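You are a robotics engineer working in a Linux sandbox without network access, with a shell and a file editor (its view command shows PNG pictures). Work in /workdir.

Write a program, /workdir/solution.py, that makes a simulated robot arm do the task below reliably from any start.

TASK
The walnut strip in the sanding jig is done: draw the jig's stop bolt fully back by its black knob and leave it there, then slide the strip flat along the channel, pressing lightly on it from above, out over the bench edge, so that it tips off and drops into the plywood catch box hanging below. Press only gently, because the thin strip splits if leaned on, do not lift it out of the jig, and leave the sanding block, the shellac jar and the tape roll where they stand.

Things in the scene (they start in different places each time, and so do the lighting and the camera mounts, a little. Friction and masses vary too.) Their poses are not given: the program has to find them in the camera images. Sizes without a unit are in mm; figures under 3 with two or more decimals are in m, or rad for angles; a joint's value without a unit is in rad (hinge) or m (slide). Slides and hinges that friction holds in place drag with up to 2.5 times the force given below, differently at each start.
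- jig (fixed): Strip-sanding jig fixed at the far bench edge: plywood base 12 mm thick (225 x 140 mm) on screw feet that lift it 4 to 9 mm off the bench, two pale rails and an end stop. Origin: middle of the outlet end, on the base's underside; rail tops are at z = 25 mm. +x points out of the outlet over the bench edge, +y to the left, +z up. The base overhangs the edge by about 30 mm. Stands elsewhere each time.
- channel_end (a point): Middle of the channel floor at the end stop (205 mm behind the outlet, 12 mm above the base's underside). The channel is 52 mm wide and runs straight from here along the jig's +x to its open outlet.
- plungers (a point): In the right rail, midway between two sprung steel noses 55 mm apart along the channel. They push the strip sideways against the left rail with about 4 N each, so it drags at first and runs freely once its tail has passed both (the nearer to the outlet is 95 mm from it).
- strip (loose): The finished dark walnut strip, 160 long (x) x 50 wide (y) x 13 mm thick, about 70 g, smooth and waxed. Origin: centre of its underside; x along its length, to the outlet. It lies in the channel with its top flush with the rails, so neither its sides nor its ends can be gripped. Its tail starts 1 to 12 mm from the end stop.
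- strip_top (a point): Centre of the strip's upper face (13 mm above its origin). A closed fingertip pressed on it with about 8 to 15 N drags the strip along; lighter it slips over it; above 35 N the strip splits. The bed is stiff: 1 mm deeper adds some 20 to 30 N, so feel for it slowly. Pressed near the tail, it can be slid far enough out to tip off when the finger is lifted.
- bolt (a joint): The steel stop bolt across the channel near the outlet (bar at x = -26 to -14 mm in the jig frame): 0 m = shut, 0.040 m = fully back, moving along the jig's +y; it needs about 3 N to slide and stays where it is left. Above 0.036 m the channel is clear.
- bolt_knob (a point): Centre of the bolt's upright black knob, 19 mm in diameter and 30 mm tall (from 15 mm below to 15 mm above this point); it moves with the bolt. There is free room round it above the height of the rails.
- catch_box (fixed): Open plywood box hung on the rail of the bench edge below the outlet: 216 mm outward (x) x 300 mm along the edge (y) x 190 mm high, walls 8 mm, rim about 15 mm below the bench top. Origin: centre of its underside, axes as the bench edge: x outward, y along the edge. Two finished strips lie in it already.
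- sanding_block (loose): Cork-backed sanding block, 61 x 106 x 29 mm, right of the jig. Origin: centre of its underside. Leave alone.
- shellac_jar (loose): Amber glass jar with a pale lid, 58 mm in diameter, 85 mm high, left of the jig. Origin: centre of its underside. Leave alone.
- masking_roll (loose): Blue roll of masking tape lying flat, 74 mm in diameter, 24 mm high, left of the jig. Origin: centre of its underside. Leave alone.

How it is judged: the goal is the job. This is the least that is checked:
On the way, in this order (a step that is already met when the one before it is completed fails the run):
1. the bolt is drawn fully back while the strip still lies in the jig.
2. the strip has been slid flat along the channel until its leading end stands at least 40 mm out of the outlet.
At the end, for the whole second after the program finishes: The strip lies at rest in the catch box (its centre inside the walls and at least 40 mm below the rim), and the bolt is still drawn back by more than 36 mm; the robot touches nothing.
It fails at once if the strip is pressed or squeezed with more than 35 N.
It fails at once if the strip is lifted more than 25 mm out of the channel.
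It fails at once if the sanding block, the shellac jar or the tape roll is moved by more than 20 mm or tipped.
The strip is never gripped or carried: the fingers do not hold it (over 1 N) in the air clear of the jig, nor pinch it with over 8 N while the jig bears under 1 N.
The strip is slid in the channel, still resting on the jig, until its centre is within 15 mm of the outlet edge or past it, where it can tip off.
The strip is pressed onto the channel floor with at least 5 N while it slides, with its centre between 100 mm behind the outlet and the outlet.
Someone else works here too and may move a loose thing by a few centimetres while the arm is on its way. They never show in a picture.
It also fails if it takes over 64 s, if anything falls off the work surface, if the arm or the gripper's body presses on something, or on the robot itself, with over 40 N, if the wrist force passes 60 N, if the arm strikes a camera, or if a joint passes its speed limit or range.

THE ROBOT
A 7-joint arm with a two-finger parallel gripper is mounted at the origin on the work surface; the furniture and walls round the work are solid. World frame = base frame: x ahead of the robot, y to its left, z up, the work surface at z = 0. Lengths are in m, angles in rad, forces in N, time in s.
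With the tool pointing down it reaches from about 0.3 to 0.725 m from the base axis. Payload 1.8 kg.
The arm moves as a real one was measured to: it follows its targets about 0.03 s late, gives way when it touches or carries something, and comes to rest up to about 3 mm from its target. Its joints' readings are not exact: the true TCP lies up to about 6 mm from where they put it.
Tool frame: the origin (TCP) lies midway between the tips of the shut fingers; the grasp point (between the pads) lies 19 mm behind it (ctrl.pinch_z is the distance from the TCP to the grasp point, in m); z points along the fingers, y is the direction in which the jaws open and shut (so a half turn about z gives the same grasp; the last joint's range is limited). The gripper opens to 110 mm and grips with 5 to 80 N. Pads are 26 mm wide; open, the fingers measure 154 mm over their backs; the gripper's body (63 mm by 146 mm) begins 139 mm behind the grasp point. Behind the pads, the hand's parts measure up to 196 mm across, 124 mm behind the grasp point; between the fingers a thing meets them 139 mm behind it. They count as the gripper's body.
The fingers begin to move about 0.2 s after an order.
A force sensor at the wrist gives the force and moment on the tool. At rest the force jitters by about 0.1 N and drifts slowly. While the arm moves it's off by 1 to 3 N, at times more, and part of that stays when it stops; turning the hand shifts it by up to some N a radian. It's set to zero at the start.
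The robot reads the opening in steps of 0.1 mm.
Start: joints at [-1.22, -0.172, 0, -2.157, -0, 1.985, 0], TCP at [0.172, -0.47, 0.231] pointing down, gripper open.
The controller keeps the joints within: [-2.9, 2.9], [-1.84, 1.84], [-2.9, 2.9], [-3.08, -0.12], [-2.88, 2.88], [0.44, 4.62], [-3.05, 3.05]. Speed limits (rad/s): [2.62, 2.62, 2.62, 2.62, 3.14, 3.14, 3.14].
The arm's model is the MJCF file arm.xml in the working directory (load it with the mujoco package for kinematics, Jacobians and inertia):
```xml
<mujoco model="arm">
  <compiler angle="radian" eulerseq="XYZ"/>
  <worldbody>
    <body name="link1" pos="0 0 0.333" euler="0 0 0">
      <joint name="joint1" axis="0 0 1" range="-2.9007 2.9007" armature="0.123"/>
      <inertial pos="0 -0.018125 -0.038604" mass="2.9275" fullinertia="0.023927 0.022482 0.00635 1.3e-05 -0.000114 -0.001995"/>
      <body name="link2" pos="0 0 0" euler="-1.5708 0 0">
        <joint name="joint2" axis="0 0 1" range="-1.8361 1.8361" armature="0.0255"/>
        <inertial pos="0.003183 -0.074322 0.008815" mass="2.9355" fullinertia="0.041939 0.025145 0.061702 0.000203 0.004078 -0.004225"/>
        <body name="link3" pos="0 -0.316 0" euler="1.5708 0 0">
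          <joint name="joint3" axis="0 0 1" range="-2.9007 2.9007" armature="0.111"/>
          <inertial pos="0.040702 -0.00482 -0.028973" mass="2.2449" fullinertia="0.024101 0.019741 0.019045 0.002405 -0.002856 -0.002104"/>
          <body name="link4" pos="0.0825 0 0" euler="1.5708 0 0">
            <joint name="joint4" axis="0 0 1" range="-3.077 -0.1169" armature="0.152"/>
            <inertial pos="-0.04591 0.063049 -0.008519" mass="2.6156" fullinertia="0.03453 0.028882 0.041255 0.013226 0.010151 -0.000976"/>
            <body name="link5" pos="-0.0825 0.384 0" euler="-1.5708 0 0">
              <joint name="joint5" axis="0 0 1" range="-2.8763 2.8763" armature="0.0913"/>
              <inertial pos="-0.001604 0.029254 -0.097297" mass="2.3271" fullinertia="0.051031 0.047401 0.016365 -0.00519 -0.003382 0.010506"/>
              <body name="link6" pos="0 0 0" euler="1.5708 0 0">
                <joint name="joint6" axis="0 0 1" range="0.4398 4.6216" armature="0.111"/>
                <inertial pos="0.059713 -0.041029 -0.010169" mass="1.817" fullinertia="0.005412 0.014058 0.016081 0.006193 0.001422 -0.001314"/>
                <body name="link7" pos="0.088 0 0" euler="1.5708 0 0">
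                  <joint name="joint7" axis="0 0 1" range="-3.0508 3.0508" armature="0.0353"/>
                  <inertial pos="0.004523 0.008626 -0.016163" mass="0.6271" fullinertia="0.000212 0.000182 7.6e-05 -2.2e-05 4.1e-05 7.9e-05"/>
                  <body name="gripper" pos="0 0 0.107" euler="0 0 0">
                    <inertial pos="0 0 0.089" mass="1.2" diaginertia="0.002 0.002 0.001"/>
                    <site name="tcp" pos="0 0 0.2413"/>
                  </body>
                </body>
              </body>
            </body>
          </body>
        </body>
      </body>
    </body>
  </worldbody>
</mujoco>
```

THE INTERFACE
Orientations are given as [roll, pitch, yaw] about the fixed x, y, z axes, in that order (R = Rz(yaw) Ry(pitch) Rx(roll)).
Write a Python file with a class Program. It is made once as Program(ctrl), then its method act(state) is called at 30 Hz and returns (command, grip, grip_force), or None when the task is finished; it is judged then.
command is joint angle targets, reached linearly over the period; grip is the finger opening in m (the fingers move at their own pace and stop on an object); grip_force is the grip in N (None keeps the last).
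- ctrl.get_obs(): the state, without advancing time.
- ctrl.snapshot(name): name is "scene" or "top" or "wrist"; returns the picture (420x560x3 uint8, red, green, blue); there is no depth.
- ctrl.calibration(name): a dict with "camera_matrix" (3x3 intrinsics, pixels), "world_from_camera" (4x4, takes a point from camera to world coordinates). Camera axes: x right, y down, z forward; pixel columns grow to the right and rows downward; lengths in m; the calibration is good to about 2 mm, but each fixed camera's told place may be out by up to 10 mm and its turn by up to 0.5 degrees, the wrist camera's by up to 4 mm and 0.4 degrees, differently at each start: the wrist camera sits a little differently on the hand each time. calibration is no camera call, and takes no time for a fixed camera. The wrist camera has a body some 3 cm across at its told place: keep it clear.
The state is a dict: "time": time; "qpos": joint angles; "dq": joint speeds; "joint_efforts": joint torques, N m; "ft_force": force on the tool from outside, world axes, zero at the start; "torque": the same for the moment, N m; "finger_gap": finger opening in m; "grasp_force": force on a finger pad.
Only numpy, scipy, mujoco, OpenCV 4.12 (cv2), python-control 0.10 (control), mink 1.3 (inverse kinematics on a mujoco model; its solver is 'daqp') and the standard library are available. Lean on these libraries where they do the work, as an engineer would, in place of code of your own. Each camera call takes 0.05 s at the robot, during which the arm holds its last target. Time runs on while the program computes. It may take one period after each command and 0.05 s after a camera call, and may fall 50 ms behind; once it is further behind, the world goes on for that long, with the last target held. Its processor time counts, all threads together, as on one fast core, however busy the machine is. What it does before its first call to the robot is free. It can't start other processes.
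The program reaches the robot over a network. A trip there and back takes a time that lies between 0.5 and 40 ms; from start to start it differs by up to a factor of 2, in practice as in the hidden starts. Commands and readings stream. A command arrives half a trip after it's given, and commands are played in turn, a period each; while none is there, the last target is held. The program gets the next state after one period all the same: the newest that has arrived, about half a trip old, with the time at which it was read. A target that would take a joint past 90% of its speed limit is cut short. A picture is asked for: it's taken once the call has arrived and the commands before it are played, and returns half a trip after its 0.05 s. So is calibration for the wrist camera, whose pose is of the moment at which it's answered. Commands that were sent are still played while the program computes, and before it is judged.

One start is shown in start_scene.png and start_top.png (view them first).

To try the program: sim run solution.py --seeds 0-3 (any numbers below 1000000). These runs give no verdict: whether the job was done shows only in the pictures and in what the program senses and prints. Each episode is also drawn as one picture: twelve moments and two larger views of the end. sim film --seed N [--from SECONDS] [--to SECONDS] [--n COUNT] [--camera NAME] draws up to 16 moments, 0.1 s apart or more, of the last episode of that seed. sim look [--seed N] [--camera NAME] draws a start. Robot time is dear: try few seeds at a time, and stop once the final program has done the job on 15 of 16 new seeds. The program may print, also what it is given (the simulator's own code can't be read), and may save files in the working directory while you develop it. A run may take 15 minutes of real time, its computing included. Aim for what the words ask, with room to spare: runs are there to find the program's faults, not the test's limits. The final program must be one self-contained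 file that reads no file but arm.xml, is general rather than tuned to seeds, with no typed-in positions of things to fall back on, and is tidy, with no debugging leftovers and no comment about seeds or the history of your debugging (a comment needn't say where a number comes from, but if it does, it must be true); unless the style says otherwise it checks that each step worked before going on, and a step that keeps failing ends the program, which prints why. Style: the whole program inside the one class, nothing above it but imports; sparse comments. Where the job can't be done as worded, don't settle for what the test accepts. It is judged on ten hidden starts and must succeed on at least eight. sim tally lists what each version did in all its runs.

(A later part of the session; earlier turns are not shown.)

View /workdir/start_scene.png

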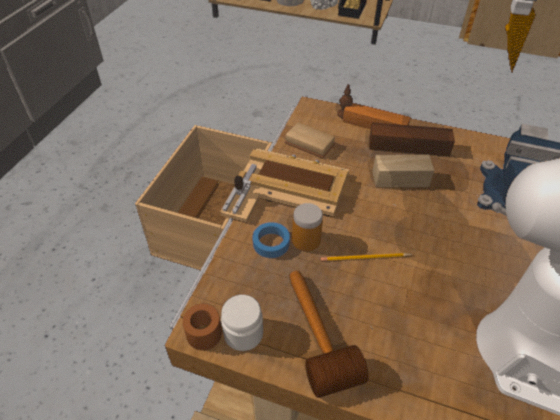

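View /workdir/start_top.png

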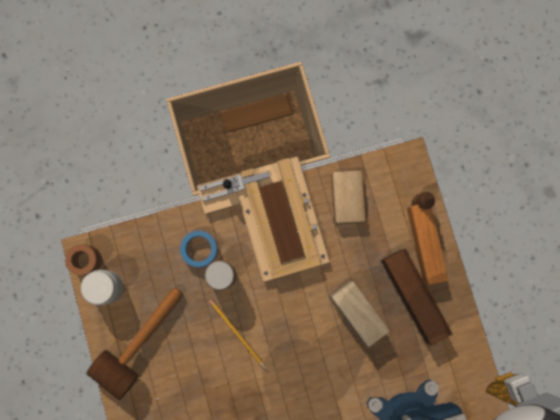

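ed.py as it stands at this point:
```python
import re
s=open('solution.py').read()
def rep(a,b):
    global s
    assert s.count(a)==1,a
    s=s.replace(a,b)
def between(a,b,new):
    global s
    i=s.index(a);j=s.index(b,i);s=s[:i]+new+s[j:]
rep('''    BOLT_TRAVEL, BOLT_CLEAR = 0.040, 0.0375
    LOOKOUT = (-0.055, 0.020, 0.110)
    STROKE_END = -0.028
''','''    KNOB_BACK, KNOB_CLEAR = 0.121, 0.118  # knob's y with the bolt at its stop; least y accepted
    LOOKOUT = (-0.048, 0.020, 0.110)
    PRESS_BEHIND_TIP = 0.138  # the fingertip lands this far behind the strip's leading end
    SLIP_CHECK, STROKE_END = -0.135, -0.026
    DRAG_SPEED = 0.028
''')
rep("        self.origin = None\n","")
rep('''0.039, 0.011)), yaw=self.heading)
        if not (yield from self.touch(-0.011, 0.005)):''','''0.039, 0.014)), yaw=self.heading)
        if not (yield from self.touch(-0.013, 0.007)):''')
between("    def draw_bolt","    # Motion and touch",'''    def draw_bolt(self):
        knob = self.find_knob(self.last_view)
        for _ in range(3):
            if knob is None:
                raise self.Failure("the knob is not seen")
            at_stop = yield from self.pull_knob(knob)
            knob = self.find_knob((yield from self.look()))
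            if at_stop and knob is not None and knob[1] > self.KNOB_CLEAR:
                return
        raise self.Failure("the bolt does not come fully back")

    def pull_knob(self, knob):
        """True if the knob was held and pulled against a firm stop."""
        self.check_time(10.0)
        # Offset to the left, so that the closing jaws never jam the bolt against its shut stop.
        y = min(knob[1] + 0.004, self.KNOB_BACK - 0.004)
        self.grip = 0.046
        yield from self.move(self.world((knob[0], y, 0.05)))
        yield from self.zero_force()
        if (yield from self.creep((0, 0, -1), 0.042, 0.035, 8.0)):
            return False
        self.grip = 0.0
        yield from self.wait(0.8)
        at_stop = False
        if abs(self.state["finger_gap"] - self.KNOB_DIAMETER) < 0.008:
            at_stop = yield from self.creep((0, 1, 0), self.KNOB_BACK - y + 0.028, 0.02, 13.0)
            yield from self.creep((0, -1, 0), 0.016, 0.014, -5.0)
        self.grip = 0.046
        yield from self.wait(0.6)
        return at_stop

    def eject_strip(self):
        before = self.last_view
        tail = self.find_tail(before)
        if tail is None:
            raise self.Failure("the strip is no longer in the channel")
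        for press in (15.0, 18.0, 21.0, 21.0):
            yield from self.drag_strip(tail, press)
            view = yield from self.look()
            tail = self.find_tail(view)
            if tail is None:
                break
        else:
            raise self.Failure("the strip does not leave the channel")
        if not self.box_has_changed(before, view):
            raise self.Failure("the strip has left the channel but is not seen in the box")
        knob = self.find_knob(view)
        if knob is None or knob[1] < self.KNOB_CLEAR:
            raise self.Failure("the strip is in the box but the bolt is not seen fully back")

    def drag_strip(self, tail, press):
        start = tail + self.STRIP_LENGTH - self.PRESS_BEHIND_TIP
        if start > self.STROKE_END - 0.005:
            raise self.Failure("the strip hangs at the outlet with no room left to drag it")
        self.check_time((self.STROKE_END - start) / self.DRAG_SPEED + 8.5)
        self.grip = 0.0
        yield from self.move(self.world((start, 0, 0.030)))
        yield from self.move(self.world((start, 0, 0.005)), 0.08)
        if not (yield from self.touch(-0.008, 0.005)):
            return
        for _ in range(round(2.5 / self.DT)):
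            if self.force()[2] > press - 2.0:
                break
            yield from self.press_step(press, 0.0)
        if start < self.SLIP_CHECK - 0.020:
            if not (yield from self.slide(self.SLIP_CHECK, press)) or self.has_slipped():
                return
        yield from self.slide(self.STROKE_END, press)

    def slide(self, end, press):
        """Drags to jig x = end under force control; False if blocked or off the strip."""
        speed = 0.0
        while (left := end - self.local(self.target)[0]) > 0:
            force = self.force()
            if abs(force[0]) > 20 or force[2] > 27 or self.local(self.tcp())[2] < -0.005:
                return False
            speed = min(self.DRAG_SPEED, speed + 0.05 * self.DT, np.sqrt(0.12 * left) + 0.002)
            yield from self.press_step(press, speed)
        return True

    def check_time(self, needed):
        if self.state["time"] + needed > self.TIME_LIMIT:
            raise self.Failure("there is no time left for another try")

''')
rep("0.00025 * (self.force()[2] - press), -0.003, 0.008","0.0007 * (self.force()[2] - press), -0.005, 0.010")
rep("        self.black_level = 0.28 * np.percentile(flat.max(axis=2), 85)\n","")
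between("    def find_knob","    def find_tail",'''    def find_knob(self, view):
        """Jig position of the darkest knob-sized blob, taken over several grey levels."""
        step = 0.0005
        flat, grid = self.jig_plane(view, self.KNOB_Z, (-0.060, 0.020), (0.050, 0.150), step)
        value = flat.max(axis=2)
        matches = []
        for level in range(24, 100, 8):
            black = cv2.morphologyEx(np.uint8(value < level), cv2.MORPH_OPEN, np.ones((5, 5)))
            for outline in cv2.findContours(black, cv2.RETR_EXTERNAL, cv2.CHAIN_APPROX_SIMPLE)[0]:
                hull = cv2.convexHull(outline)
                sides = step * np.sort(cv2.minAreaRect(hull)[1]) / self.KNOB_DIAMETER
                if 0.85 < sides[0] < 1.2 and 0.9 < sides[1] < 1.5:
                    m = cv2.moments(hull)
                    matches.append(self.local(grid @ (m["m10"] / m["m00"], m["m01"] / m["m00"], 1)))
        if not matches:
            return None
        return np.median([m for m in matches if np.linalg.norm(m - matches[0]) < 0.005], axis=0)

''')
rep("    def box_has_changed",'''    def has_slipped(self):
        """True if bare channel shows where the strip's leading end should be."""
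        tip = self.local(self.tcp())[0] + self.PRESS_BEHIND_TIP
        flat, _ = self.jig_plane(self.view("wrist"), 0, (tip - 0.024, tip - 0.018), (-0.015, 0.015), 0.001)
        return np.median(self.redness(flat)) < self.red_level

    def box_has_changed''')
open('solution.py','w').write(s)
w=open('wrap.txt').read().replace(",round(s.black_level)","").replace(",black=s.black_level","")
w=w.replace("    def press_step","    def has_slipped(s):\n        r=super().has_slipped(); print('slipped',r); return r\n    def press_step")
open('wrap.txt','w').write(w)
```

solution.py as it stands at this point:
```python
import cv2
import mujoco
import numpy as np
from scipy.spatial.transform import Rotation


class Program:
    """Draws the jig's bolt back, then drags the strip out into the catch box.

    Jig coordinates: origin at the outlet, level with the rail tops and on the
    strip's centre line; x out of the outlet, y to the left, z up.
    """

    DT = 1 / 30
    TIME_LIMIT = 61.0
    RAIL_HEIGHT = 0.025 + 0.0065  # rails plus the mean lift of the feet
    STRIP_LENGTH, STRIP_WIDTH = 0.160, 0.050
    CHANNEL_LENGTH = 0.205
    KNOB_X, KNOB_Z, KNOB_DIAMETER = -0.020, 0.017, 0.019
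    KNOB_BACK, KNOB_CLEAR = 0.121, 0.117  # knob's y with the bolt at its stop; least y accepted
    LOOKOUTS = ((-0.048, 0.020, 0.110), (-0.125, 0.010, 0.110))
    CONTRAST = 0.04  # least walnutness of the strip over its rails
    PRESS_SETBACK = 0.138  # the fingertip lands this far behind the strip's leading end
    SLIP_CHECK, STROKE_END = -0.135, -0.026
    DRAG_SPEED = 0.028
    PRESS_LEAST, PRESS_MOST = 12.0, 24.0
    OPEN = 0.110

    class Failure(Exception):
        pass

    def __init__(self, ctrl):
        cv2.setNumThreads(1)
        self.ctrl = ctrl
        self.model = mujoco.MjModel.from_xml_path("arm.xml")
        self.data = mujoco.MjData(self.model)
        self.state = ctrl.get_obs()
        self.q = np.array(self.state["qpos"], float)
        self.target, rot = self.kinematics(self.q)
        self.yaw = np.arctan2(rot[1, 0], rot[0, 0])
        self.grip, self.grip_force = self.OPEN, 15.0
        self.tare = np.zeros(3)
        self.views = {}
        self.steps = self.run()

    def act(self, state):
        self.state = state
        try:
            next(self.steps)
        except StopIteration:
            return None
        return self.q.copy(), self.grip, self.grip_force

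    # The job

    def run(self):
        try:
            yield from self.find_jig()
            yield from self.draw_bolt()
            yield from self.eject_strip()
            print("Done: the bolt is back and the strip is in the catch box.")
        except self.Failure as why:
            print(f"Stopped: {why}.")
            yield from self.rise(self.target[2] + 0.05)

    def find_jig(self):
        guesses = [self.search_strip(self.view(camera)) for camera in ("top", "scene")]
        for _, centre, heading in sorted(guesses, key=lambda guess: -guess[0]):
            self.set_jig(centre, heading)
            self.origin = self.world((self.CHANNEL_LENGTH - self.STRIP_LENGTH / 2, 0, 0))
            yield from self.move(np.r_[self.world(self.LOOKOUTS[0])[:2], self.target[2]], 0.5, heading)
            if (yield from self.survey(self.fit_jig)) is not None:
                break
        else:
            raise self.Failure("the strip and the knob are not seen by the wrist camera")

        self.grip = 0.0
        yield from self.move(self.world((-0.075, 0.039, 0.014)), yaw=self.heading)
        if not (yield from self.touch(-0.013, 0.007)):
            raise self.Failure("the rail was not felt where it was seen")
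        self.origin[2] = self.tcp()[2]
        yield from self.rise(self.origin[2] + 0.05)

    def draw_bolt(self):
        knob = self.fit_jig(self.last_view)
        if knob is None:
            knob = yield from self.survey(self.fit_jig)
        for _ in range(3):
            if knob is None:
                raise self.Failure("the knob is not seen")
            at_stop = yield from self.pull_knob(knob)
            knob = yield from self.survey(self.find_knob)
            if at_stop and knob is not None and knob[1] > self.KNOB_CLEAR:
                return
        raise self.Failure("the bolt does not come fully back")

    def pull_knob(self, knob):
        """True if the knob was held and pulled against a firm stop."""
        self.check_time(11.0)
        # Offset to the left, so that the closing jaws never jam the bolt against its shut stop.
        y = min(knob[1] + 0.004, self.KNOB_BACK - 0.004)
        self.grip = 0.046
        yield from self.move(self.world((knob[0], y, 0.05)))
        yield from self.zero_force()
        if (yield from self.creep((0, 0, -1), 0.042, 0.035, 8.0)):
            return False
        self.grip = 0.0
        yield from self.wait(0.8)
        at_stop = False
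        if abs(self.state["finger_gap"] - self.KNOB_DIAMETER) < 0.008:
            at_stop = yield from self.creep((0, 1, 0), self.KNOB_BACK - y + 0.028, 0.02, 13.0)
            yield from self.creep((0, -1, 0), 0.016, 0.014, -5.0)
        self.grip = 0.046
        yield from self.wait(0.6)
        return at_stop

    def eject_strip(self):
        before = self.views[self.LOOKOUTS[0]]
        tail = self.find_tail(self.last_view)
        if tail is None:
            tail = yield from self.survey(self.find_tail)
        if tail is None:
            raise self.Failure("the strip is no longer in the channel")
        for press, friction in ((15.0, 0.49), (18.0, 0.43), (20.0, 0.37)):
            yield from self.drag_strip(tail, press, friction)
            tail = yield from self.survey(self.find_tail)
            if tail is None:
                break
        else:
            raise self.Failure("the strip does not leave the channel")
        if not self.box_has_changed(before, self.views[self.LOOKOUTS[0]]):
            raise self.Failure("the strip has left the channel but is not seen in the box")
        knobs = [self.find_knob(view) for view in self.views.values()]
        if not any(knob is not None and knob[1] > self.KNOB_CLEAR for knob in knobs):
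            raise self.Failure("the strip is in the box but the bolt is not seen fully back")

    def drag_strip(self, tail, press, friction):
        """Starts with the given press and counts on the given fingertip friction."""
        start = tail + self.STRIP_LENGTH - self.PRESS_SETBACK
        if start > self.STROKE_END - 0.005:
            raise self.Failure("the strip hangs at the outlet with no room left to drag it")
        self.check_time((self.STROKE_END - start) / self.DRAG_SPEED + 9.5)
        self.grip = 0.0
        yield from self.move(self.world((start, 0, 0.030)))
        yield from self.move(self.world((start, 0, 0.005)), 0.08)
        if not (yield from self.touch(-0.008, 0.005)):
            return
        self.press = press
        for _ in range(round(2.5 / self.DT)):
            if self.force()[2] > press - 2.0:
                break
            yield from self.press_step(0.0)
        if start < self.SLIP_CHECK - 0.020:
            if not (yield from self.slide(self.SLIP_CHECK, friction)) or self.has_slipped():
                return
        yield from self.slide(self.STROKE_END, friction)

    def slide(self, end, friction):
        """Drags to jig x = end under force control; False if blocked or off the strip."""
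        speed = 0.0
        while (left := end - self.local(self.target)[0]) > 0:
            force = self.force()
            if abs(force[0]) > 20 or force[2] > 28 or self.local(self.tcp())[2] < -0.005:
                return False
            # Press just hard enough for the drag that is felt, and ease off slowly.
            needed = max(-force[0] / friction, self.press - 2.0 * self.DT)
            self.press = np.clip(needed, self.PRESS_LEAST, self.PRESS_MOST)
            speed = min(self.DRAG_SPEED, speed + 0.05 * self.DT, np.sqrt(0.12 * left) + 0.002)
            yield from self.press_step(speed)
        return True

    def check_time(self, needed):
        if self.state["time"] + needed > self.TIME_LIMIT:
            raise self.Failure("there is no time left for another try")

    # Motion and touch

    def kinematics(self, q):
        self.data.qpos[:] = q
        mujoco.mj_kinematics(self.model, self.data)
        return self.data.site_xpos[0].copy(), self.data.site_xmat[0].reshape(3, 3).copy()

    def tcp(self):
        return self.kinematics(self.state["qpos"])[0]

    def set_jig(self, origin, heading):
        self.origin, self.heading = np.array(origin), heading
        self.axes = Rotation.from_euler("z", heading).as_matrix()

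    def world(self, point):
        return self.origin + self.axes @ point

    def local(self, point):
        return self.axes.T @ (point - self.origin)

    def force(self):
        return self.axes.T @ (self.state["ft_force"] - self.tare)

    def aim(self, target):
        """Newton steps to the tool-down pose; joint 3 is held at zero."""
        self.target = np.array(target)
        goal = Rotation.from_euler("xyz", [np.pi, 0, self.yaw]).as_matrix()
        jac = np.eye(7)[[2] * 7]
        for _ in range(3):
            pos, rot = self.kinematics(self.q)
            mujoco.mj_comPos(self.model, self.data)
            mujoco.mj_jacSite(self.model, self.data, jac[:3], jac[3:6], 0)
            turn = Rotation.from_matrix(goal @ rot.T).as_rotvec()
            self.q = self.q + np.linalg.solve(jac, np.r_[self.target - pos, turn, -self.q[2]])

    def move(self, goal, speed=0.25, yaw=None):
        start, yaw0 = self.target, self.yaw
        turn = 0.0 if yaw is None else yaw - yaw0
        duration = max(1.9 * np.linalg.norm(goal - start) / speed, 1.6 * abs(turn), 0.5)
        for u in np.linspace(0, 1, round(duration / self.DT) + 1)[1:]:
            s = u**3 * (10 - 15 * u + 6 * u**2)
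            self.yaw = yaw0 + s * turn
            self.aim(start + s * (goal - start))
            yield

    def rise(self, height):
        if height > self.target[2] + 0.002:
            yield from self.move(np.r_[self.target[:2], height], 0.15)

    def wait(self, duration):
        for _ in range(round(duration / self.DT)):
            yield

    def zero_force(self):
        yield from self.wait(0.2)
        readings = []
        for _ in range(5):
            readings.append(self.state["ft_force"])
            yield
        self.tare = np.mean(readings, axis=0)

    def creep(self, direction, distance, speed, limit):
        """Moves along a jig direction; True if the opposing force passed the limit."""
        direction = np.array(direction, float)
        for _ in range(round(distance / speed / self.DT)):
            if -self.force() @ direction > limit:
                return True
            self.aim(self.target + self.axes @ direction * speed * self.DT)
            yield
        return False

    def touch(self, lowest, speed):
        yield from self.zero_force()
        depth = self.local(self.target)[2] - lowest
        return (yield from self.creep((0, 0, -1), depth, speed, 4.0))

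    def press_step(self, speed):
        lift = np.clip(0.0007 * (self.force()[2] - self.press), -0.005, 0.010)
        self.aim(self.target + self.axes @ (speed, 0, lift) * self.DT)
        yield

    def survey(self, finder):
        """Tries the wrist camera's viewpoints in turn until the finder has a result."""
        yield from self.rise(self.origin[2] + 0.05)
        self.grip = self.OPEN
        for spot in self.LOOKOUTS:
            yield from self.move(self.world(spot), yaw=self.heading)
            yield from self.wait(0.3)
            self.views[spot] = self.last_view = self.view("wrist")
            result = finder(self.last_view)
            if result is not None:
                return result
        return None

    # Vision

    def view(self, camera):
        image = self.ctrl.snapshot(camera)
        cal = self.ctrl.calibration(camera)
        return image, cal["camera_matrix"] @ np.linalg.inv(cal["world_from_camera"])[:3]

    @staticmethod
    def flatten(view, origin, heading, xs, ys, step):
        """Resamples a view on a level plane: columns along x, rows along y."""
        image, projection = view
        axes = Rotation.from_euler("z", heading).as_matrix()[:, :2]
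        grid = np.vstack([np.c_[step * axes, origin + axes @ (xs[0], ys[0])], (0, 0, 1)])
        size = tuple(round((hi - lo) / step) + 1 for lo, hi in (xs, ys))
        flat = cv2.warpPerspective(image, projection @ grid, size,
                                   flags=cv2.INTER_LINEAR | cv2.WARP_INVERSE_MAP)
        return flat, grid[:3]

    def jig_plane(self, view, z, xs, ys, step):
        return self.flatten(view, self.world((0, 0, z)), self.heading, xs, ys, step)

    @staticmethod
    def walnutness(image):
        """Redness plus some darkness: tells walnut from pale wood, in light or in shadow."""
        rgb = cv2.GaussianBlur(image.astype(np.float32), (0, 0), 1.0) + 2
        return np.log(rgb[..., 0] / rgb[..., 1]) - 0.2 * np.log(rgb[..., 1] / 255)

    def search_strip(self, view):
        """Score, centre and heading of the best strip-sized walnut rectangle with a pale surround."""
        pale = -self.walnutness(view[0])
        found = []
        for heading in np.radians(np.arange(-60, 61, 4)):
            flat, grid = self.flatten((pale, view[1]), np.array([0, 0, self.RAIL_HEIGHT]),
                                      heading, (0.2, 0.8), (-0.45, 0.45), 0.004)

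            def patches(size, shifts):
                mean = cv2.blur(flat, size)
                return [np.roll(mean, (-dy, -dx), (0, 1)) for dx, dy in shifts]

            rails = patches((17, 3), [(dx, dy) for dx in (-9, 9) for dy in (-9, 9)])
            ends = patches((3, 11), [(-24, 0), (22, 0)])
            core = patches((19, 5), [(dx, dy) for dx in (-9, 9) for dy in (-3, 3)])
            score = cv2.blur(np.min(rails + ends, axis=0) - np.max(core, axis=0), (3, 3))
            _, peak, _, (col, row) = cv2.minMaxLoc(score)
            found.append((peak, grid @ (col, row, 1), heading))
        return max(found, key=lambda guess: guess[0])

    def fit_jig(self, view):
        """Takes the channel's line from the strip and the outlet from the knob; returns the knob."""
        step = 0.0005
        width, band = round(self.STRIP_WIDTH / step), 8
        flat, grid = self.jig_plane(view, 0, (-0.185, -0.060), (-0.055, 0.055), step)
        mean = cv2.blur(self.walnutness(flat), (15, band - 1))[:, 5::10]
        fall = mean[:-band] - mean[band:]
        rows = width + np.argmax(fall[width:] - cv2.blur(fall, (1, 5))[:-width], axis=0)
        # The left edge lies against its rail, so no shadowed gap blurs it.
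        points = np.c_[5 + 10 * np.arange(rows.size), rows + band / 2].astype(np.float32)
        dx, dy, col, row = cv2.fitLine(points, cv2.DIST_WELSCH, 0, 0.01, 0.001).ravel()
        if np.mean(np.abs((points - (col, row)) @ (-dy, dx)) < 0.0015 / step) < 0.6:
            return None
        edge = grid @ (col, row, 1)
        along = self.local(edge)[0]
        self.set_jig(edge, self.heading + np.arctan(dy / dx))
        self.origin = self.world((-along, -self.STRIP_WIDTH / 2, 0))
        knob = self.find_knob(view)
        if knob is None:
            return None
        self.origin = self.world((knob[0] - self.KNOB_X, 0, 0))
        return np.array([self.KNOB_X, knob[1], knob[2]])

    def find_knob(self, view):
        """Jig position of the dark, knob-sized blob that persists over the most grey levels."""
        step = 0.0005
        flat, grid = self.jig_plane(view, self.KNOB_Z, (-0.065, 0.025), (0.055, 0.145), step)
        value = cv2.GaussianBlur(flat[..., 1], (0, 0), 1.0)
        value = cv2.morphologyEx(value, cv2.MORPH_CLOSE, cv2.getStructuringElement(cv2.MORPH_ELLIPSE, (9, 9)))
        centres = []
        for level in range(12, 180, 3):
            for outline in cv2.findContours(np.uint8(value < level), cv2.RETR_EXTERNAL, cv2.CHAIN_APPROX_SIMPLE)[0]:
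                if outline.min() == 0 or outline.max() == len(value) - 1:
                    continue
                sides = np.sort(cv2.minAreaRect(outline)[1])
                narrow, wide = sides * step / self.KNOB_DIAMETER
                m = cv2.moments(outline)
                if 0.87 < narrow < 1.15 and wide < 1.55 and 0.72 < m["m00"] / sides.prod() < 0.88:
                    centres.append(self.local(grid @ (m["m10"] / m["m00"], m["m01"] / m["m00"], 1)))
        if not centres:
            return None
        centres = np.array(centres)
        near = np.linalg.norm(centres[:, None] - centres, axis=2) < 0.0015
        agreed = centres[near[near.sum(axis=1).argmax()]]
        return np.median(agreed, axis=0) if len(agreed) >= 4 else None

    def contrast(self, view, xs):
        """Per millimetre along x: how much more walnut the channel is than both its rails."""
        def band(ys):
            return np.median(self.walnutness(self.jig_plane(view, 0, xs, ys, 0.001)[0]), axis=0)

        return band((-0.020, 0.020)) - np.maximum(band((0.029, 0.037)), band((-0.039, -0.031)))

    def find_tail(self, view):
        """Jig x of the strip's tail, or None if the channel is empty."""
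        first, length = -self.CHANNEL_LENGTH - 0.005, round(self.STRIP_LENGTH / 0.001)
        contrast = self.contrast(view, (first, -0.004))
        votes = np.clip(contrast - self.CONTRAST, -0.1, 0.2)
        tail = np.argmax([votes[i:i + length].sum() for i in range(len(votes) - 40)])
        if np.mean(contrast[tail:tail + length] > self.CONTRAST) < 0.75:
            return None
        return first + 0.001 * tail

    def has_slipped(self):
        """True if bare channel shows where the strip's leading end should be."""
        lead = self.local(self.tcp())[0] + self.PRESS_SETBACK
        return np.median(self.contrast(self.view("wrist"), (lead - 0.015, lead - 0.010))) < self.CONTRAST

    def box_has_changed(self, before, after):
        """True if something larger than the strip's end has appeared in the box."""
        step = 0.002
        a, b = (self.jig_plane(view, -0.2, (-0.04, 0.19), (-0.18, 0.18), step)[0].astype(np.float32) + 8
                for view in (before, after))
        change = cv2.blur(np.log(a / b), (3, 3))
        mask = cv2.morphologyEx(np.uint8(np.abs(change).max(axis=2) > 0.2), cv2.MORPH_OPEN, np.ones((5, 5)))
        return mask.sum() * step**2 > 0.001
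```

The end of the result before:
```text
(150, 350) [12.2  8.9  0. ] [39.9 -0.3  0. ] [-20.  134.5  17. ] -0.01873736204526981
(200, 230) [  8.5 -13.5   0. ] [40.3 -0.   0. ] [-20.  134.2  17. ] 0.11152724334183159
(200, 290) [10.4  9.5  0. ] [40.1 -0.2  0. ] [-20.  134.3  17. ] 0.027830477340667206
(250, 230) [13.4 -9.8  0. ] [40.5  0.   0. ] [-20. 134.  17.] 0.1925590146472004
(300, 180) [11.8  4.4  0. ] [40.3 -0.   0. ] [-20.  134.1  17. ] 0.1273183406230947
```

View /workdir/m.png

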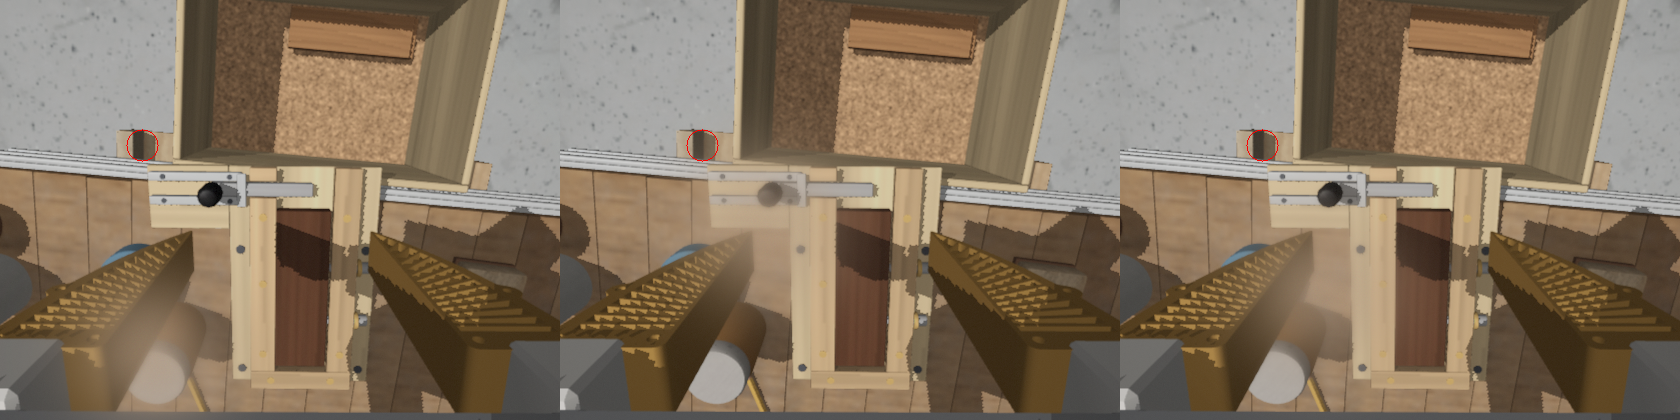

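```bash
cd /workdir; cat > ed6.py <<'E'
exec(open('ed.py').read().split("rep('''    BOLT")[0])
rep('''        knob = self.find_knob(view)
        if knob is None:
            return None
        self.origin''','''        tail = self.find_tail(view)
        if tail is None:
            return None
        self.origin = self.world((tail + self.CHANNEL_LENGTH - 0.009, 0, 0))
        knob = self.find_knob(view)
        if knob is None:
            return None
        self.origin''')
rep("(-0.065, 0.025), (0.055, 0.145), step)","(-0.052, 0.012), (0.062, 0.142), step)")
rep('''                if outline.min() == 0 or outline.max() == len(value) - 1:
''','''                if outline.min() == 0 or np.any(outline + 1 == value.shape[::-1]):
''')
rep("-self.CHANNEL_LENGTH - 0.005, round","-self.CHANNEL_LENGTH - 0.020, round")
open('solution.py','w').write(s)
E
python ed6.py; python st.py; cat > st3.py <<'E'
exec(open('st.py').read().split("for f in")[0])
for f in sorted(glob.glob('d/r_*'))[2:]:
    D=pickle.load(open(f,'rb'));v=D['views'][0][1];s0,c0,h0=P.search_strip(v)
    p=v[1]@np.r_[c0,1];p=p[:2]/p[2];r=[]
    for d in [(0,0),(40,20),(-30,-40)]:
        s,c,h=P.search_strip(sm(v,p+d));r.append('%.2f/%dmm'%(s,np.linalg.norm(c-c0)*1e3))
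    P.set_jig(D['origin'],D['heading']);n,v,t=[v for v in D['views'] if v[0]=='wrist'][2];L=D['log']
    lead=P.local(L[np.argmin(abs(L[:,0]-t)),4:7])[0]+.138
    print('%.2f'%s0,r,'slipcontrast %.2f'%np.median(P.contrast(v,(lead-.015,lead-.01))))
E
python st3.py
```

```text
[0.1 0.  0. ] 0.00 0.0835 0.1205 [-0.197, -0.198, -0.198, -0.198] {} [0.3 0.2 0.  0. ]
[-0.2 -0.8  0. ] -0.23 0.0818 0.1216 [-0.198, -0.2, -0.186, None] {'fitN': 1, 'tN': 1} [1.4 0.5 0.4 3. ]
[0.2 0.5 0. ] 0.32 0.0817 0.1203 [-0.198, -0.198, -0.145, None] {'fitN': 3, 'kN': 2, 'tBad': 2} [0.4 0.2 0.7 6. ]
[0.3 0.4 0. ] 0.29 0.081 0.1209 [-0.199, -0.2, -0.145, None] {'fitN': 1, 'tN': 1} [1.7 0.6 0.4 4. ]
[0. 0. 0.] 0.00 0.0836 0.1206 [-0.197, -0.198, -0.145, None] {'fitN': 5, 'kN': 1, 'tN': 4} [1.7 0.3 0.7 2. ]
[ 0.2 -0.1  0. ] 0.12 0.0804 0.1196 [-0.197, -0.197, -0.147, None] {'fitN': 1, 'kN': 1} [1.  0.2 0.6 5. ]
[-0.3  0.7  0. ] -0.10 0.0827 0.1201 [-0.193, -0.194, -0.144, None] {'tBad': 2} [1.2 0.4 1.3 6. ]
[-0.3 -0.   0. ] -0.18 0.0836 0.1213 [-0.197, -0.197, -0.142, None] {'fitN': 1} [0.9 0.3 1.4 5. ]
[-0.1  0.5  0. ] 0.00 0.0813 0.1202 [-0.199, -0.198, -0.147, -0.163, None] {} [0.7 0.1 0.5 3. ]
[0. 0. 0.] 0.00 0.0837 0.1219 [-0.202, -0.202, -0.179, -0.178, -0.145, None] {} [0.9 0.3 0.4 3. ]
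[-0.3  0.8  0. ] -0.06 0.0826 0.12 [-0.193, -0.194, -0.144, None] {'kN': 1, 'tBad': 2} [0.9 0.2 1.3 6. ]
[-0.1  0.5  0. ] 0.00 0.0813 0.1202 [-0.199, -0.198, -0.148, None] {} [0.7 0.2 0.5 3. ]
[0. 0. 0.] 0.00 0.0837 0.1218 [-0.202, -0.202, -0.144, None] {} [1.2 0.4 0.4 3. ]
[-5.7  0.6  0. ] 0.34 0.0854 0.0853 [-0.192, -0.192, -0.192] {} [0.2 0.1 0.  0. ]
0.00961756706237793
0.33 ['0.09/215mm', '0.12/218mm', '0.08/425mm'] slipcontrast 0.40
0.33 ['0.17/286mm', '0.12/227mm', '0.17/283mm'] slipcontrast 0.39
0.28 ['0.10/206mm', '0.13/208mm', '0.08/206mm'] slipcontrast 0.39
0.34 ['0.07/385mm', '0.07/385mm', '0.07/385mm'] slipcontrast 0.44
0.25 ['0.08/201mm', '0.11/204mm', '0.07/428mm'] slipcontrast 0.43
0.27 ['0.09/231mm', '0.11/231mm', '0.07/231mm'] slipcontrast 0.40
0.31 ['0.09/386mm', '0.11/346mm', '0.09/386mm'] slipcontrast 0.18
0.28 ['0.11/288mm', '0.10/323mm', '0.10/288mm'] slipcontrast -0.09
0.25 ['0.08/201mm', '0.11/204mm', '0.07/428mm'] slipcontrast 0.43
0.31 ['0.09/386mm', '0.11/346mm', '0.09/386mm'] slipcontrast 0.43
0.28 ['0.11/288mm', '0.10/323mm', '0.10/288mm'] slipcontrast 0.38
0.26 ['0.08/211mm', '0.09/211mm', '0.08/208mm'] slipcontrast -0.01
```

```bash
cd /workdir; cat > ed7.py <<'E'
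exec(open('ed.py').read().split("rep('''    BOLT")[0])
rep('''            yield from self.move(np.r_[self.world(self.LOOKOUTS[0])[:2], self.target[2]], 0.5, heading)
''','''            if not all(0.3 < np.hypot(*self.world(spot)[:2]) < 0.725 for spot in self.LOOKOUTS):
                continue
            yield from self.move(np.r_[self.world(self.LOOKOUTS[0])[:2], self.target[2]], 0.5, heading)
''')
rep("the strip and the knob are not seen by the wrist camera","no jig with a strip and a knob is seen within reach")
open('solution.py','w').write(s)
w=open('wrap.txt').read().replace("    def press_step","    def search_strip(s,v):\n        r=super().search_strip(v); print('search',round(r[0],2),r[1].round(3),round(r[2],2)); return r\n    def press_step");open('wrap.txt','w').write(w)
E
python ed7.py; cat solution.py wrap.txt > dev.py; sim run dev.py --seeds 106-109 | grep -v drawn
```

```text
seed 106: stopped at 0.09 s: the program stopped with an error, or used up its computing time (0.09 s)
  peaks (forces smoothed over 0.04 s; joint_speed as a share of its limit): {'wrist_N': 0.06, 'joint_speed': 0.0}
  printed:
    Traceback (most recent call last):
      File "/workdir/dev.py", line 423, in act
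        r=super().act(st)
      File "/workdir/dev.py", line 49, in act
        next(self.steps)
        ~~~~^^^^^^^^^^^^
      File "/workdir/dev.py", line 58, in run
        yield from self.find_jig()
      File "/workdir/dev.py", line 67, in find_jig
        guesses = [self.search_strip(self.view(camera)) for camera in ("top", "scene")]
                                     ~~~~~~~~~^^^^^^^^
      File "/workdir/dev.py", line 407, in view
        v=super().view(n); s.views.append((n,v,s.state['time'])); return v
                           ^^^^^^^^^^^^^^
    AttributeError: 'dict' object has no attribute 'append'
seed 107: stopped at 0.08 s: the program stopped with an error, or used up its computing time (0.08 s)
  peaks (forces smoothed over 0.04 s; joint_speed as a share of its limit): {'wrist_N': 0.06, 'joint_speed': 0.0}
  printed:
    Traceback (most recent call last):
      File "/workdir/dev.py", line 423, in act
        r=super().act(st)
      File "/workdir/dev.py", line 49, in act
        next(self.steps)
        ~~~~^^^^^^^^^^^^
      File "/workdir/dev.py", line 58, in run
        yield from self.find_jig()
      File "/workdir/dev.py", line 67, in find_jig
        guesses = [self.search_strip(self.view(camera)) for camera in ("top", "scene")]
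                                     ~~~~~~~~~^^^^^^^^
      File "/workdir/dev.py", line 407, in view
        v=super().view(n); s.views.append((n,v,s.state['time'])); return v
                           ^^^^^^^^^^^^^^
    AttributeError: 'dict' object has no attribute 'append'
seed 108: stopped at 0.08 s: the program stopped with an error, or used up its computing time (0.08 s)
  peaks (forces smoothed over 0.04 s; joint_speed as a share of its limit): {'wrist_N': 0.06, 'joint_speed': 0.0}
  printed:
    Traceback (most recent call last):
      File "/workdir/dev.py", line 423, in act
        r=super().act(st)
      File "/workdir/dev.py", line 49, in act
        next(self.steps)
        ~~~~^^^^^^^^^^^^
      File "/workdir/dev.py", line 58, in run
        yield from self.find_jig()
      File "/workdir/dev.py", line 67, in find_jig
        guesses = [self.search_strip(self.view(camera)) for camera in ("top", "scene")]
                                     ~~~~~~~~~^^^^^^^^
      File "/workdir/dev.py", line 407, in view
        v=super().view(n); s.views.append((n,v,s.state['time'])); return v
                           ^^^^^^^^^^^^^^
    AttributeError: 'dict' object has no attribute 'append'
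seed 109: stopped at 0.09 s: the program stopped with an error, or used up its computing time (0.09 s)
  peaks (forces smoothed over 0.04 s; joint_speed as a share of its limit): {'wrist_N': 0.06, 'joint_speed': 0.0}
  printed:
    Traceback (most recent call last):
      File "/workdir/dev.py", line 423, in act
        r=super().act(st)
      File "/workdir/dev.py", line 49, in act
        next(self.steps)
        ~~~~^^^^^^^^^^^^
      File "/workdir/dev.py", line 58, in run
        yield from self.find_jig()
      File "/workdir/dev.py", line 67, in find_jig
        guesses = [self.search_strip(self.view(camera)) for camera in ("top", "scene")]
                                     ~~~~~~~~~^^^^^^^^
      File "/workdir/dev.py", line 407, in view
        v=super().view(n); s.views.append((n,v,s.state['time'])); return v
                           ^^^^^^^^^^^^^^
    AttributeError: 'dict' object has no attribute 'append'
4 run
```

```bash
cd /workdir; sed -i 's/s\.views/s.shots/g' wrap.txt; cat solution.py wrap.txt > dev.py; sim run dev.py --seeds 106 | grep -v drawn
```

```text
seed 106: ran (30.49 s)
  peaks (forces smoothed over 0.04 s; joint_speed as a share of its limit): {'wrist_N': 18.42, 'joint_speed': 0.39}
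  printed:
    search 0.26 [ 0.536 -0.133  0.032] 0.14
    search 0.32 [ 0.544 -0.132  0.032] 0.14
    tail 3.3333 -0.205
    knob 3.3333 [-24.5  85.   17. ]
    fit [-0.02       0.0850434  0.017    ] [ 0.6674 -0.1142  0.0315] 0.14 -> [ 0.6534 -0.109   0.0315] 0.1559
    tail 7.1333 -0.18999999999999997
    knob 7.1333 [-25.3  84.1  17. ]
    fit [-0.02        0.08413973  0.017     ] [ 0.6534 -0.109   0.0354] 0.156 -> [ 0.6541 -0.1089  0.0354] 0.1559
    knob 15.5 [-20.3 120.7  17. ]
    tail 15.5 -0.19099999999999998
    slipped False
    tail 28.0 None
    tail 29.0333 None
    knob 29.0333 [-21.1 121.7  17. ]
    knob 29.0333 [-19.1 120.6  17. ]
    Done: the bolt is back and the strip is in the catch box.
    slide Fz min/mean/max 11.7 14.6 16.6 Fx -8.3 Fy 2.6
1 run
```

```bash
cd /workdir; sim run solution.py --seeds 200-207 | grep -v -e drawn -e printed
```

```text
seed 200: ran (31.08 s, 0.12 s of it while the program computed)
  peaks (forces smoothed over 0.04 s; joint_speed as a share of its limit): {'wrist_N': 18.64, 'joint_speed': 0.42}
    Done: the bolt is back and the strip is in the catch box.
seed 201: ran (31.96 s, 0.3 s of it while the program computed)
  peaks (forces smoothed over 0.04 s; joint_speed as a share of its limit): {'wrist_N': 19.69, 'joint_speed': 0.36}
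    Done: the bolt is back and the strip is in the catch box.
seed 202: ran (31.31 s, 0.21 s of it while the program computed)
  peaks (forces smoothed over 0.04 s; joint_speed as a share of its limit): {'wrist_N': 23.42, 'joint_speed': 0.4}
    Done: the bolt is back and the strip is in the catch box.
seed 203: ran (31.17 s, 0.15 s of it while the program computed)
  peaks (forces smoothed over 0.04 s; joint_speed as a share of its limit): {'wrist_N': 17.45, 'joint_speed': 0.39}
    Done: the bolt is back and the strip is in the catch box.
seed 204: ran (30.14 s, 0.13 s of it while the program computed)
  peaks (forces smoothed over 0.04 s; joint_speed as a share of its limit): {'wrist_N': 17.53, 'joint_speed': 0.4}
    Done: the bolt is back and the strip is in the catch box.
seed 205: ran (30.66 s)
  peaks (forces smoothed over 0.04 s; joint_speed as a share of its limit): {'wrist_N': 17.85, 'joint_speed': 0.38}
    Done: the bolt is back and the strip is in the catch box.
seed 206: ran (30.46 s)
  peaks (forces smoothed over 0.04 s; joint_speed as a share of its limit): {'wrist_N': 20.5, 'joint_speed': 0.36}
    Done: the bolt is back and the strip is in the catch box.
seed 207: ran (30.5 s, 0.09 s of it while the program computed)
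  peaks (forces smoothed over 0.04 s; joint_speed as a share of its limit): {'wrist_N': 17.94, 'joint_speed': 0.42}
    Done: the bolt is back and the strip is in the catch box.
8 run
```

```bash
cd /workdir; sim run solution.py --seeds 208-215 | grep -v -e drawn -e printed; python -c "
import glob,cv2,numpy as np
F=[cv2.imread(glob.glob(f'pics/film_*_{s}.png')[0]) for s in range(200,216)]
I=[cv2.resize(f[675:,:600],(440,330)) for f in F]
cv2.imwrite('m.png',np.vstack([np.hstack(I[i:i+4]) for i in range(0,16,4)]))
J=[]
for f in F:
    a=f[0:225,0:300][45:165,90:240];b=f[450:675,900:1200][45:165,90:240]
    J.append(cv2.resize(np.hstack([a,b]),None,fx=1.5,fy=1.5,interpolation=cv2.INTER_CUBIC))
cv2.imwrite('k.png',np.vstack([np.hstack(J[i:i+4]) for i in range(0,16,4)]))"; sim tally
```

View /workdir/m.png

View /workdir/k.png

```text
seed 208: ran (31.37 s, 0.12 s of it while the program computed)
  peaks (forces smoothed over 0.04 s; joint_speed as a share of its limit): {'wrist_N': 20.01, 'joint_speed': 0.41}
    Done: the bolt is back and the strip is in the catch box.
seed 209: ran (30.84 s, 0.1 s of it while the program computed)
  peaks (forces smoothed over 0.04 s; joint_speed as a share of its limit): {'wrist_N': 24.56, 'joint_speed': 0.41}
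    Done: the bolt is back and the strip is in the catch box.
seed 210: ran (34.46 s, 0.1 s of it while the program computed)
  peaks (forces smoothed over 0.04 s; joint_speed as a share of its limit): {'wrist_N': 17.7, 'joint_speed': 0.36}
    Done: the bolt is back and the strip is in the catch box.
seed 211: ran (30.67 s, 0.07 s of it while the program computed)
  peaks (forces smoothed over 0.04 s; joint_speed as a share of its limit): {'wrist_N': 20.46, 'joint_speed': 0.39}
    Done: the bolt is back and the strip is in the catch box.
seed 212: ran (30.79 s)
  peaks (forces smoothed over 0.04 s; joint_speed as a share of its limit): {'wrist_N': 17.84, 'joint_speed': 0.35}
    Done: the bolt is back and the strip is in the catch box.
seed 213: ran (31.01 s, 0.07 s of it while the program computed)
  peaks (forces smoothed over 0.04 s; joint_speed as a share of its limit): {'wrist_N': 19.08, 'joint_speed': 0.36}
    Done: the bolt is back and the strip is in the catch box.
seed 214: ran (31.09 s, 0.05 s of it while the program computed)
  peaks (forces smoothed over 0.04 s; joint_speed as a share of its limit): {'wrist_N': 22.29, 'joint_speed': 0.42}
    Done: the bolt is back and the strip is in the catch box.
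seed 215: ran (31.15 s, 0.06 s of it while the program computed)
  peaks (forces smoothed over 0.04 s; joint_speed as a share of its limit): {'wrist_N': 23.24, 'joint_speed': 0.38}
    Done: the bolt is back and the strip is in the catch box.
8 run
version 1, p0.py: 2 runs, on seeds 0-1; peak wrist force 0 N, highest fall 0 mm
version 2, p1.py: 1 runs, on seeds 2; peak wrist force 5 N, highest fall 0 mm
version 3, dev.py: 2 runs, on seeds 0-1; peak wrist force 18 N, highest fall 90 mm
version 4, dev.py: 4 runs, on seeds 0-3; peak wrist force 19 N, highest fall 92 mm
version 5, dev.py: 4 runs, on seeds 10-13; peak wrist force 22 N, highest fall 91 mm
version 6, dev.py: 3 runs, on seeds 10-12; peak wrist force 22 N, highest fall 90 mm
version 7, solution.py: 8 runs, on seeds 100-107; peak wrist force 20 N, highest fall 94 mm
version 8, dev.py: 1 runs, on seeds 106; peak wrist force 3 N, highest fall 0 mm
version 9, dev.py: 4 runs, on seeds 106-109; peak wrist force 0 N, highest fall 0 mm
version 10, dev.py: 1 runs, on seeds 106; peak wrist force 18 N, highest fall 72 mm
version 11, solution.py as it stands: 16 runs, on seeds 200-215; peak wrist force 25 N, highest fall 91 mm
```

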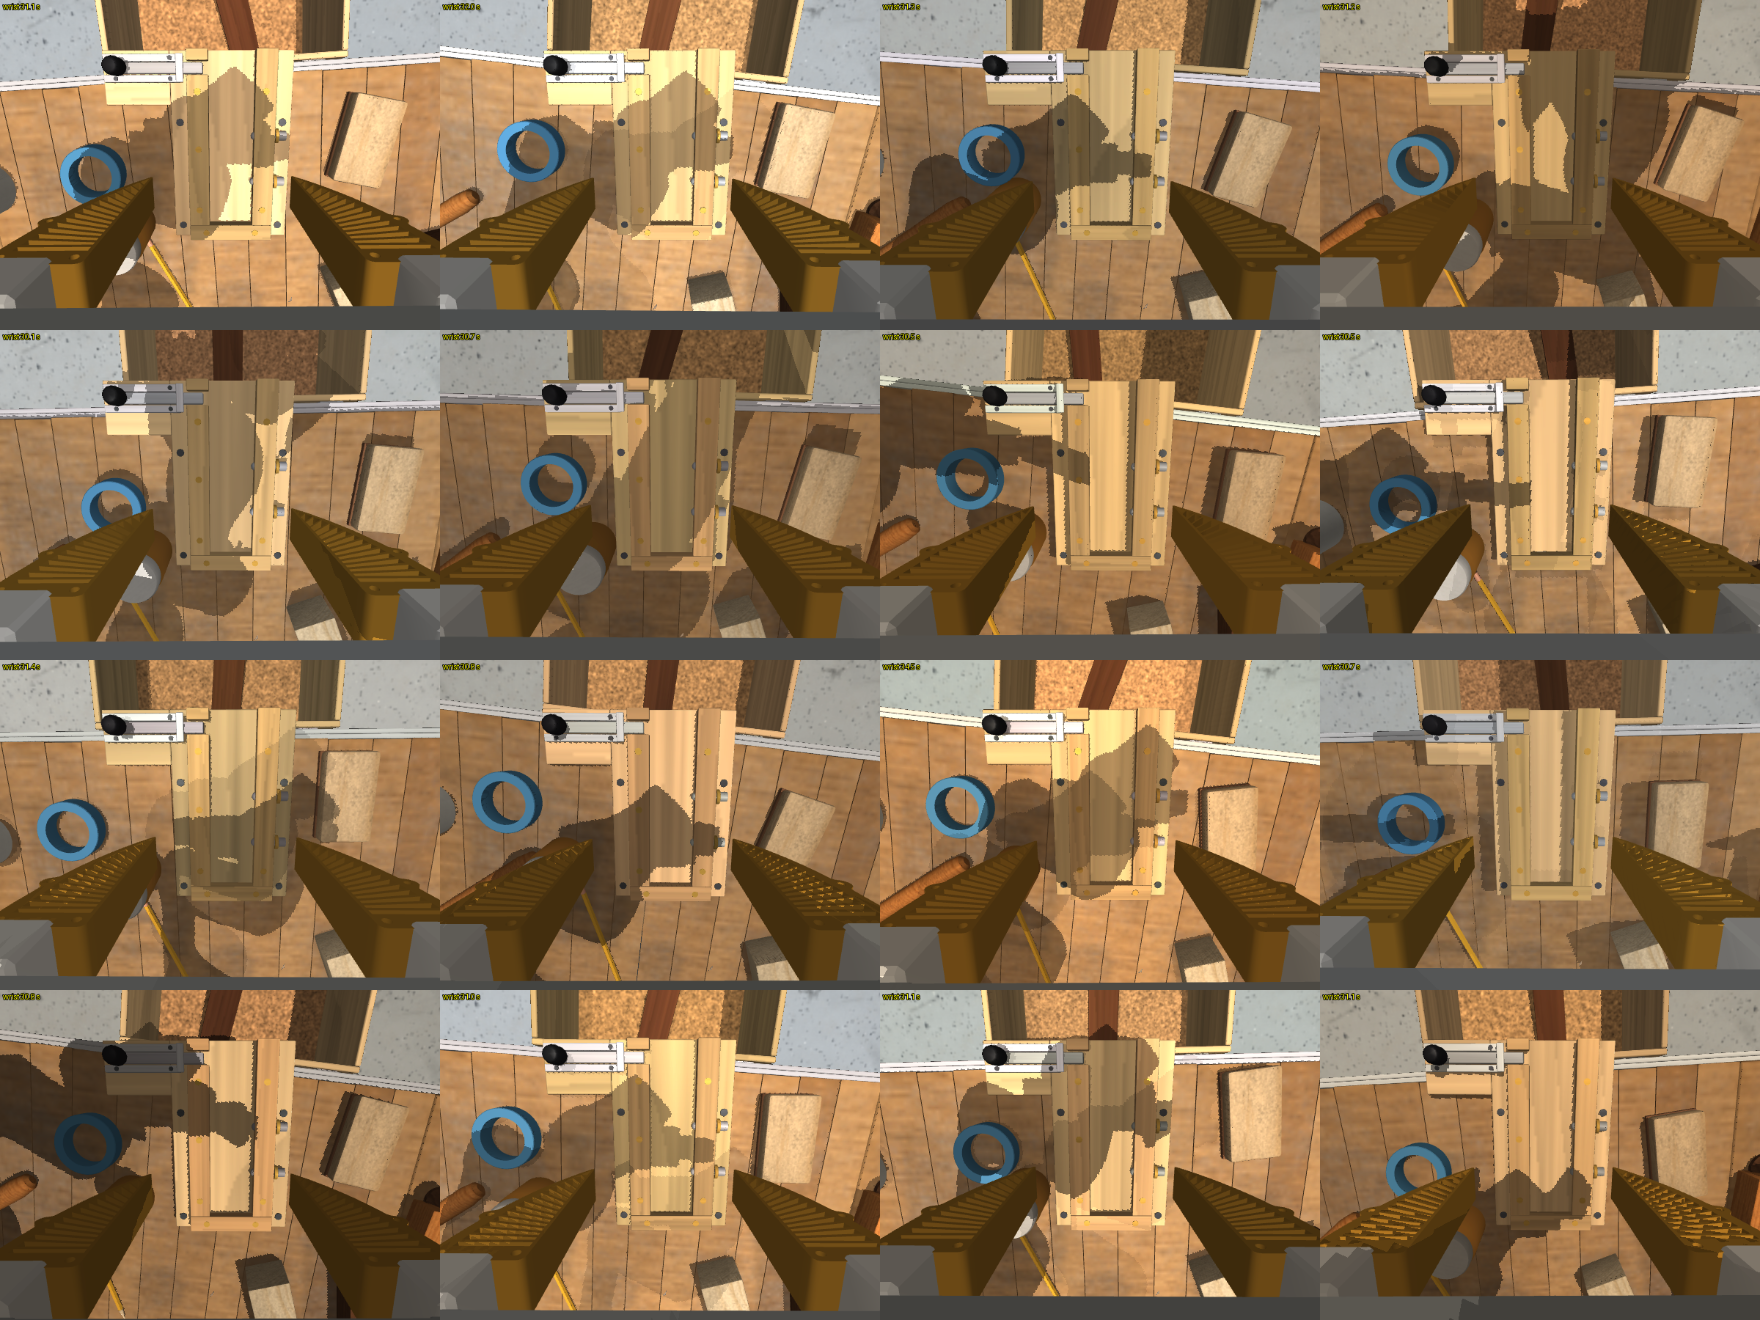

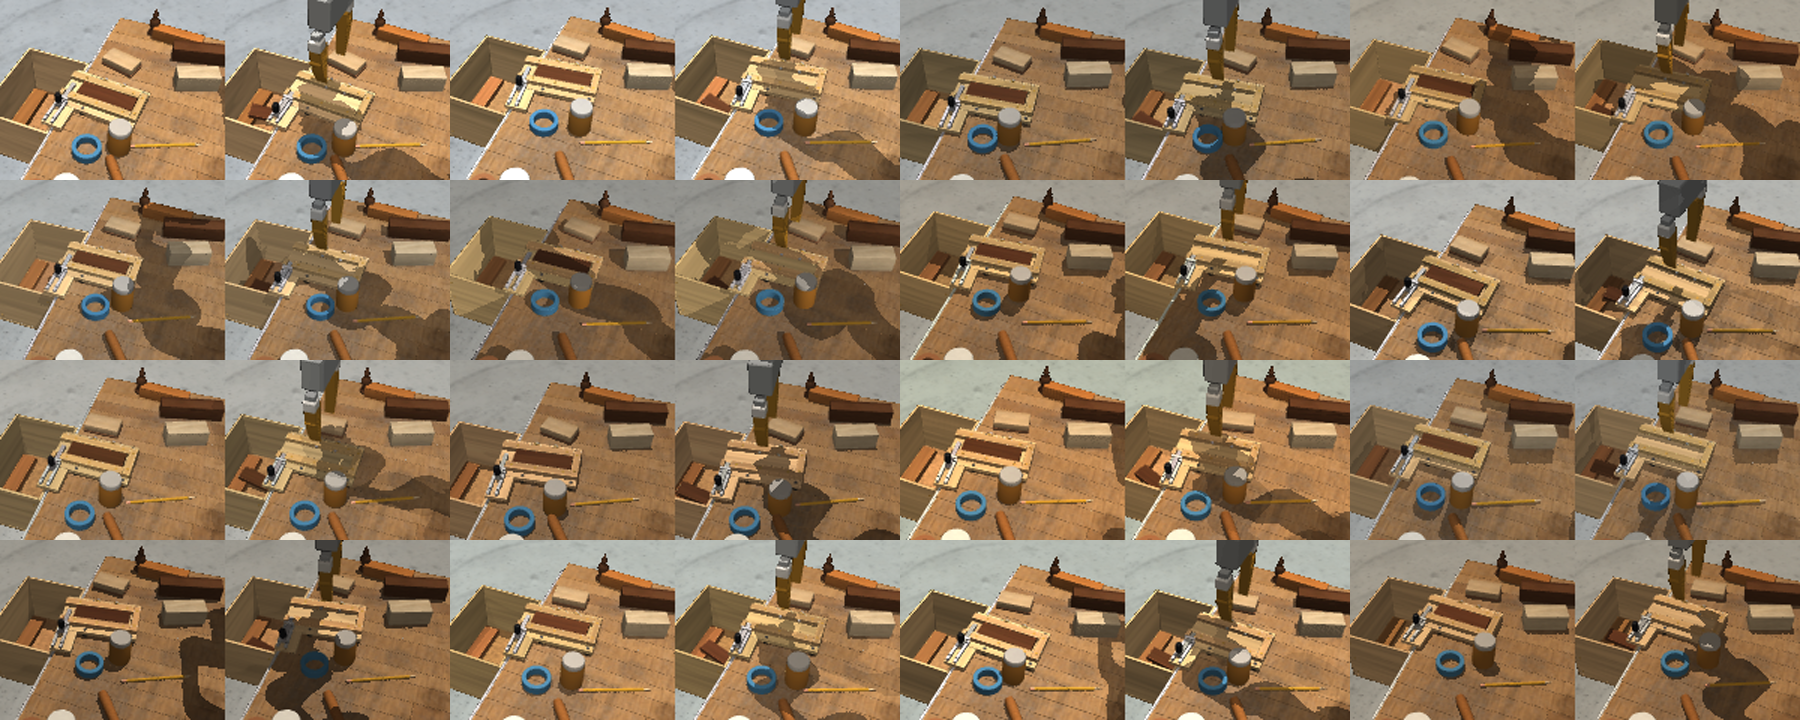

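```bash
cd /workdir; sim film --seed 210 --from 0 --to 12 --n 16 --camera scene; ls -t pics | head -1; cp pics/$(ls -t pics | head -1) m.png
```

View /workdir/m.png

```text
picture: /workdir/pics/part_1_210.png
part_1_210.png
```

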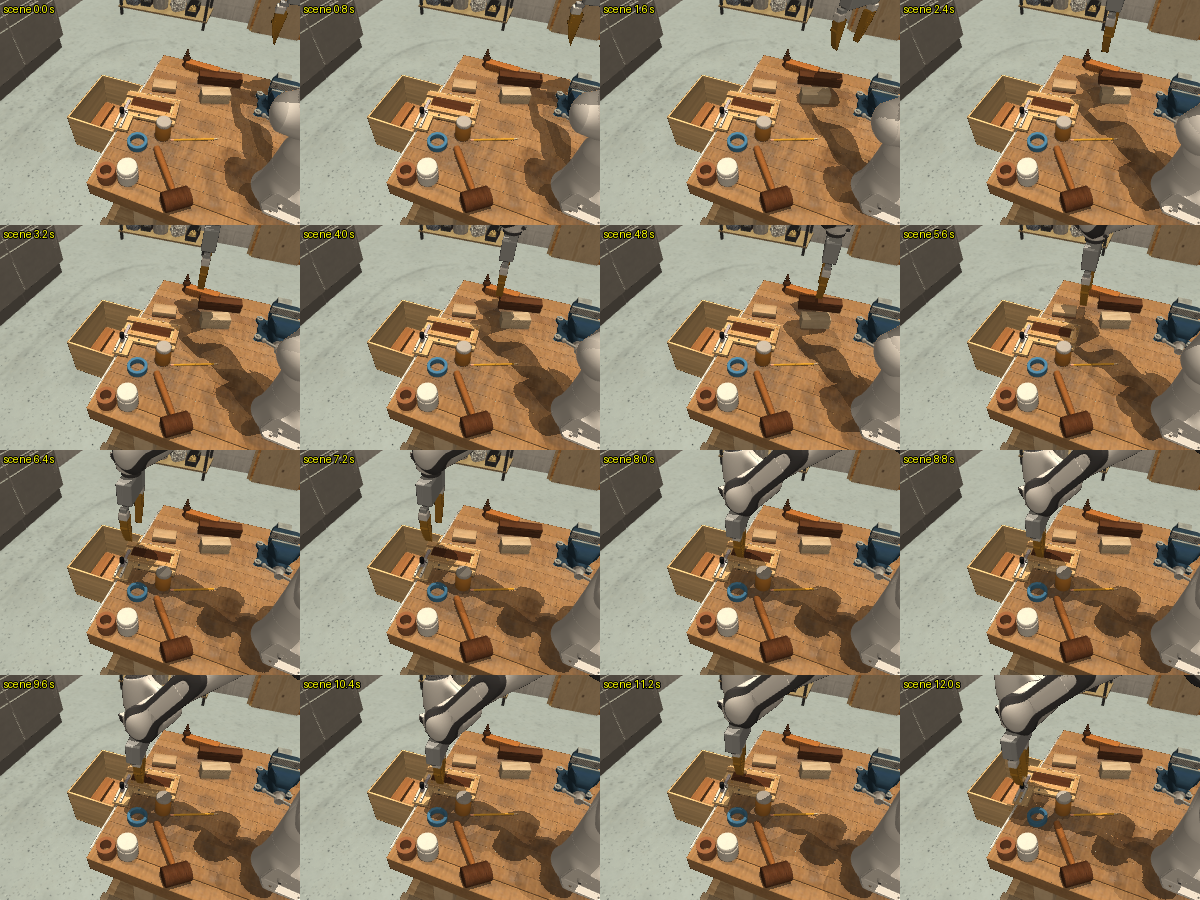

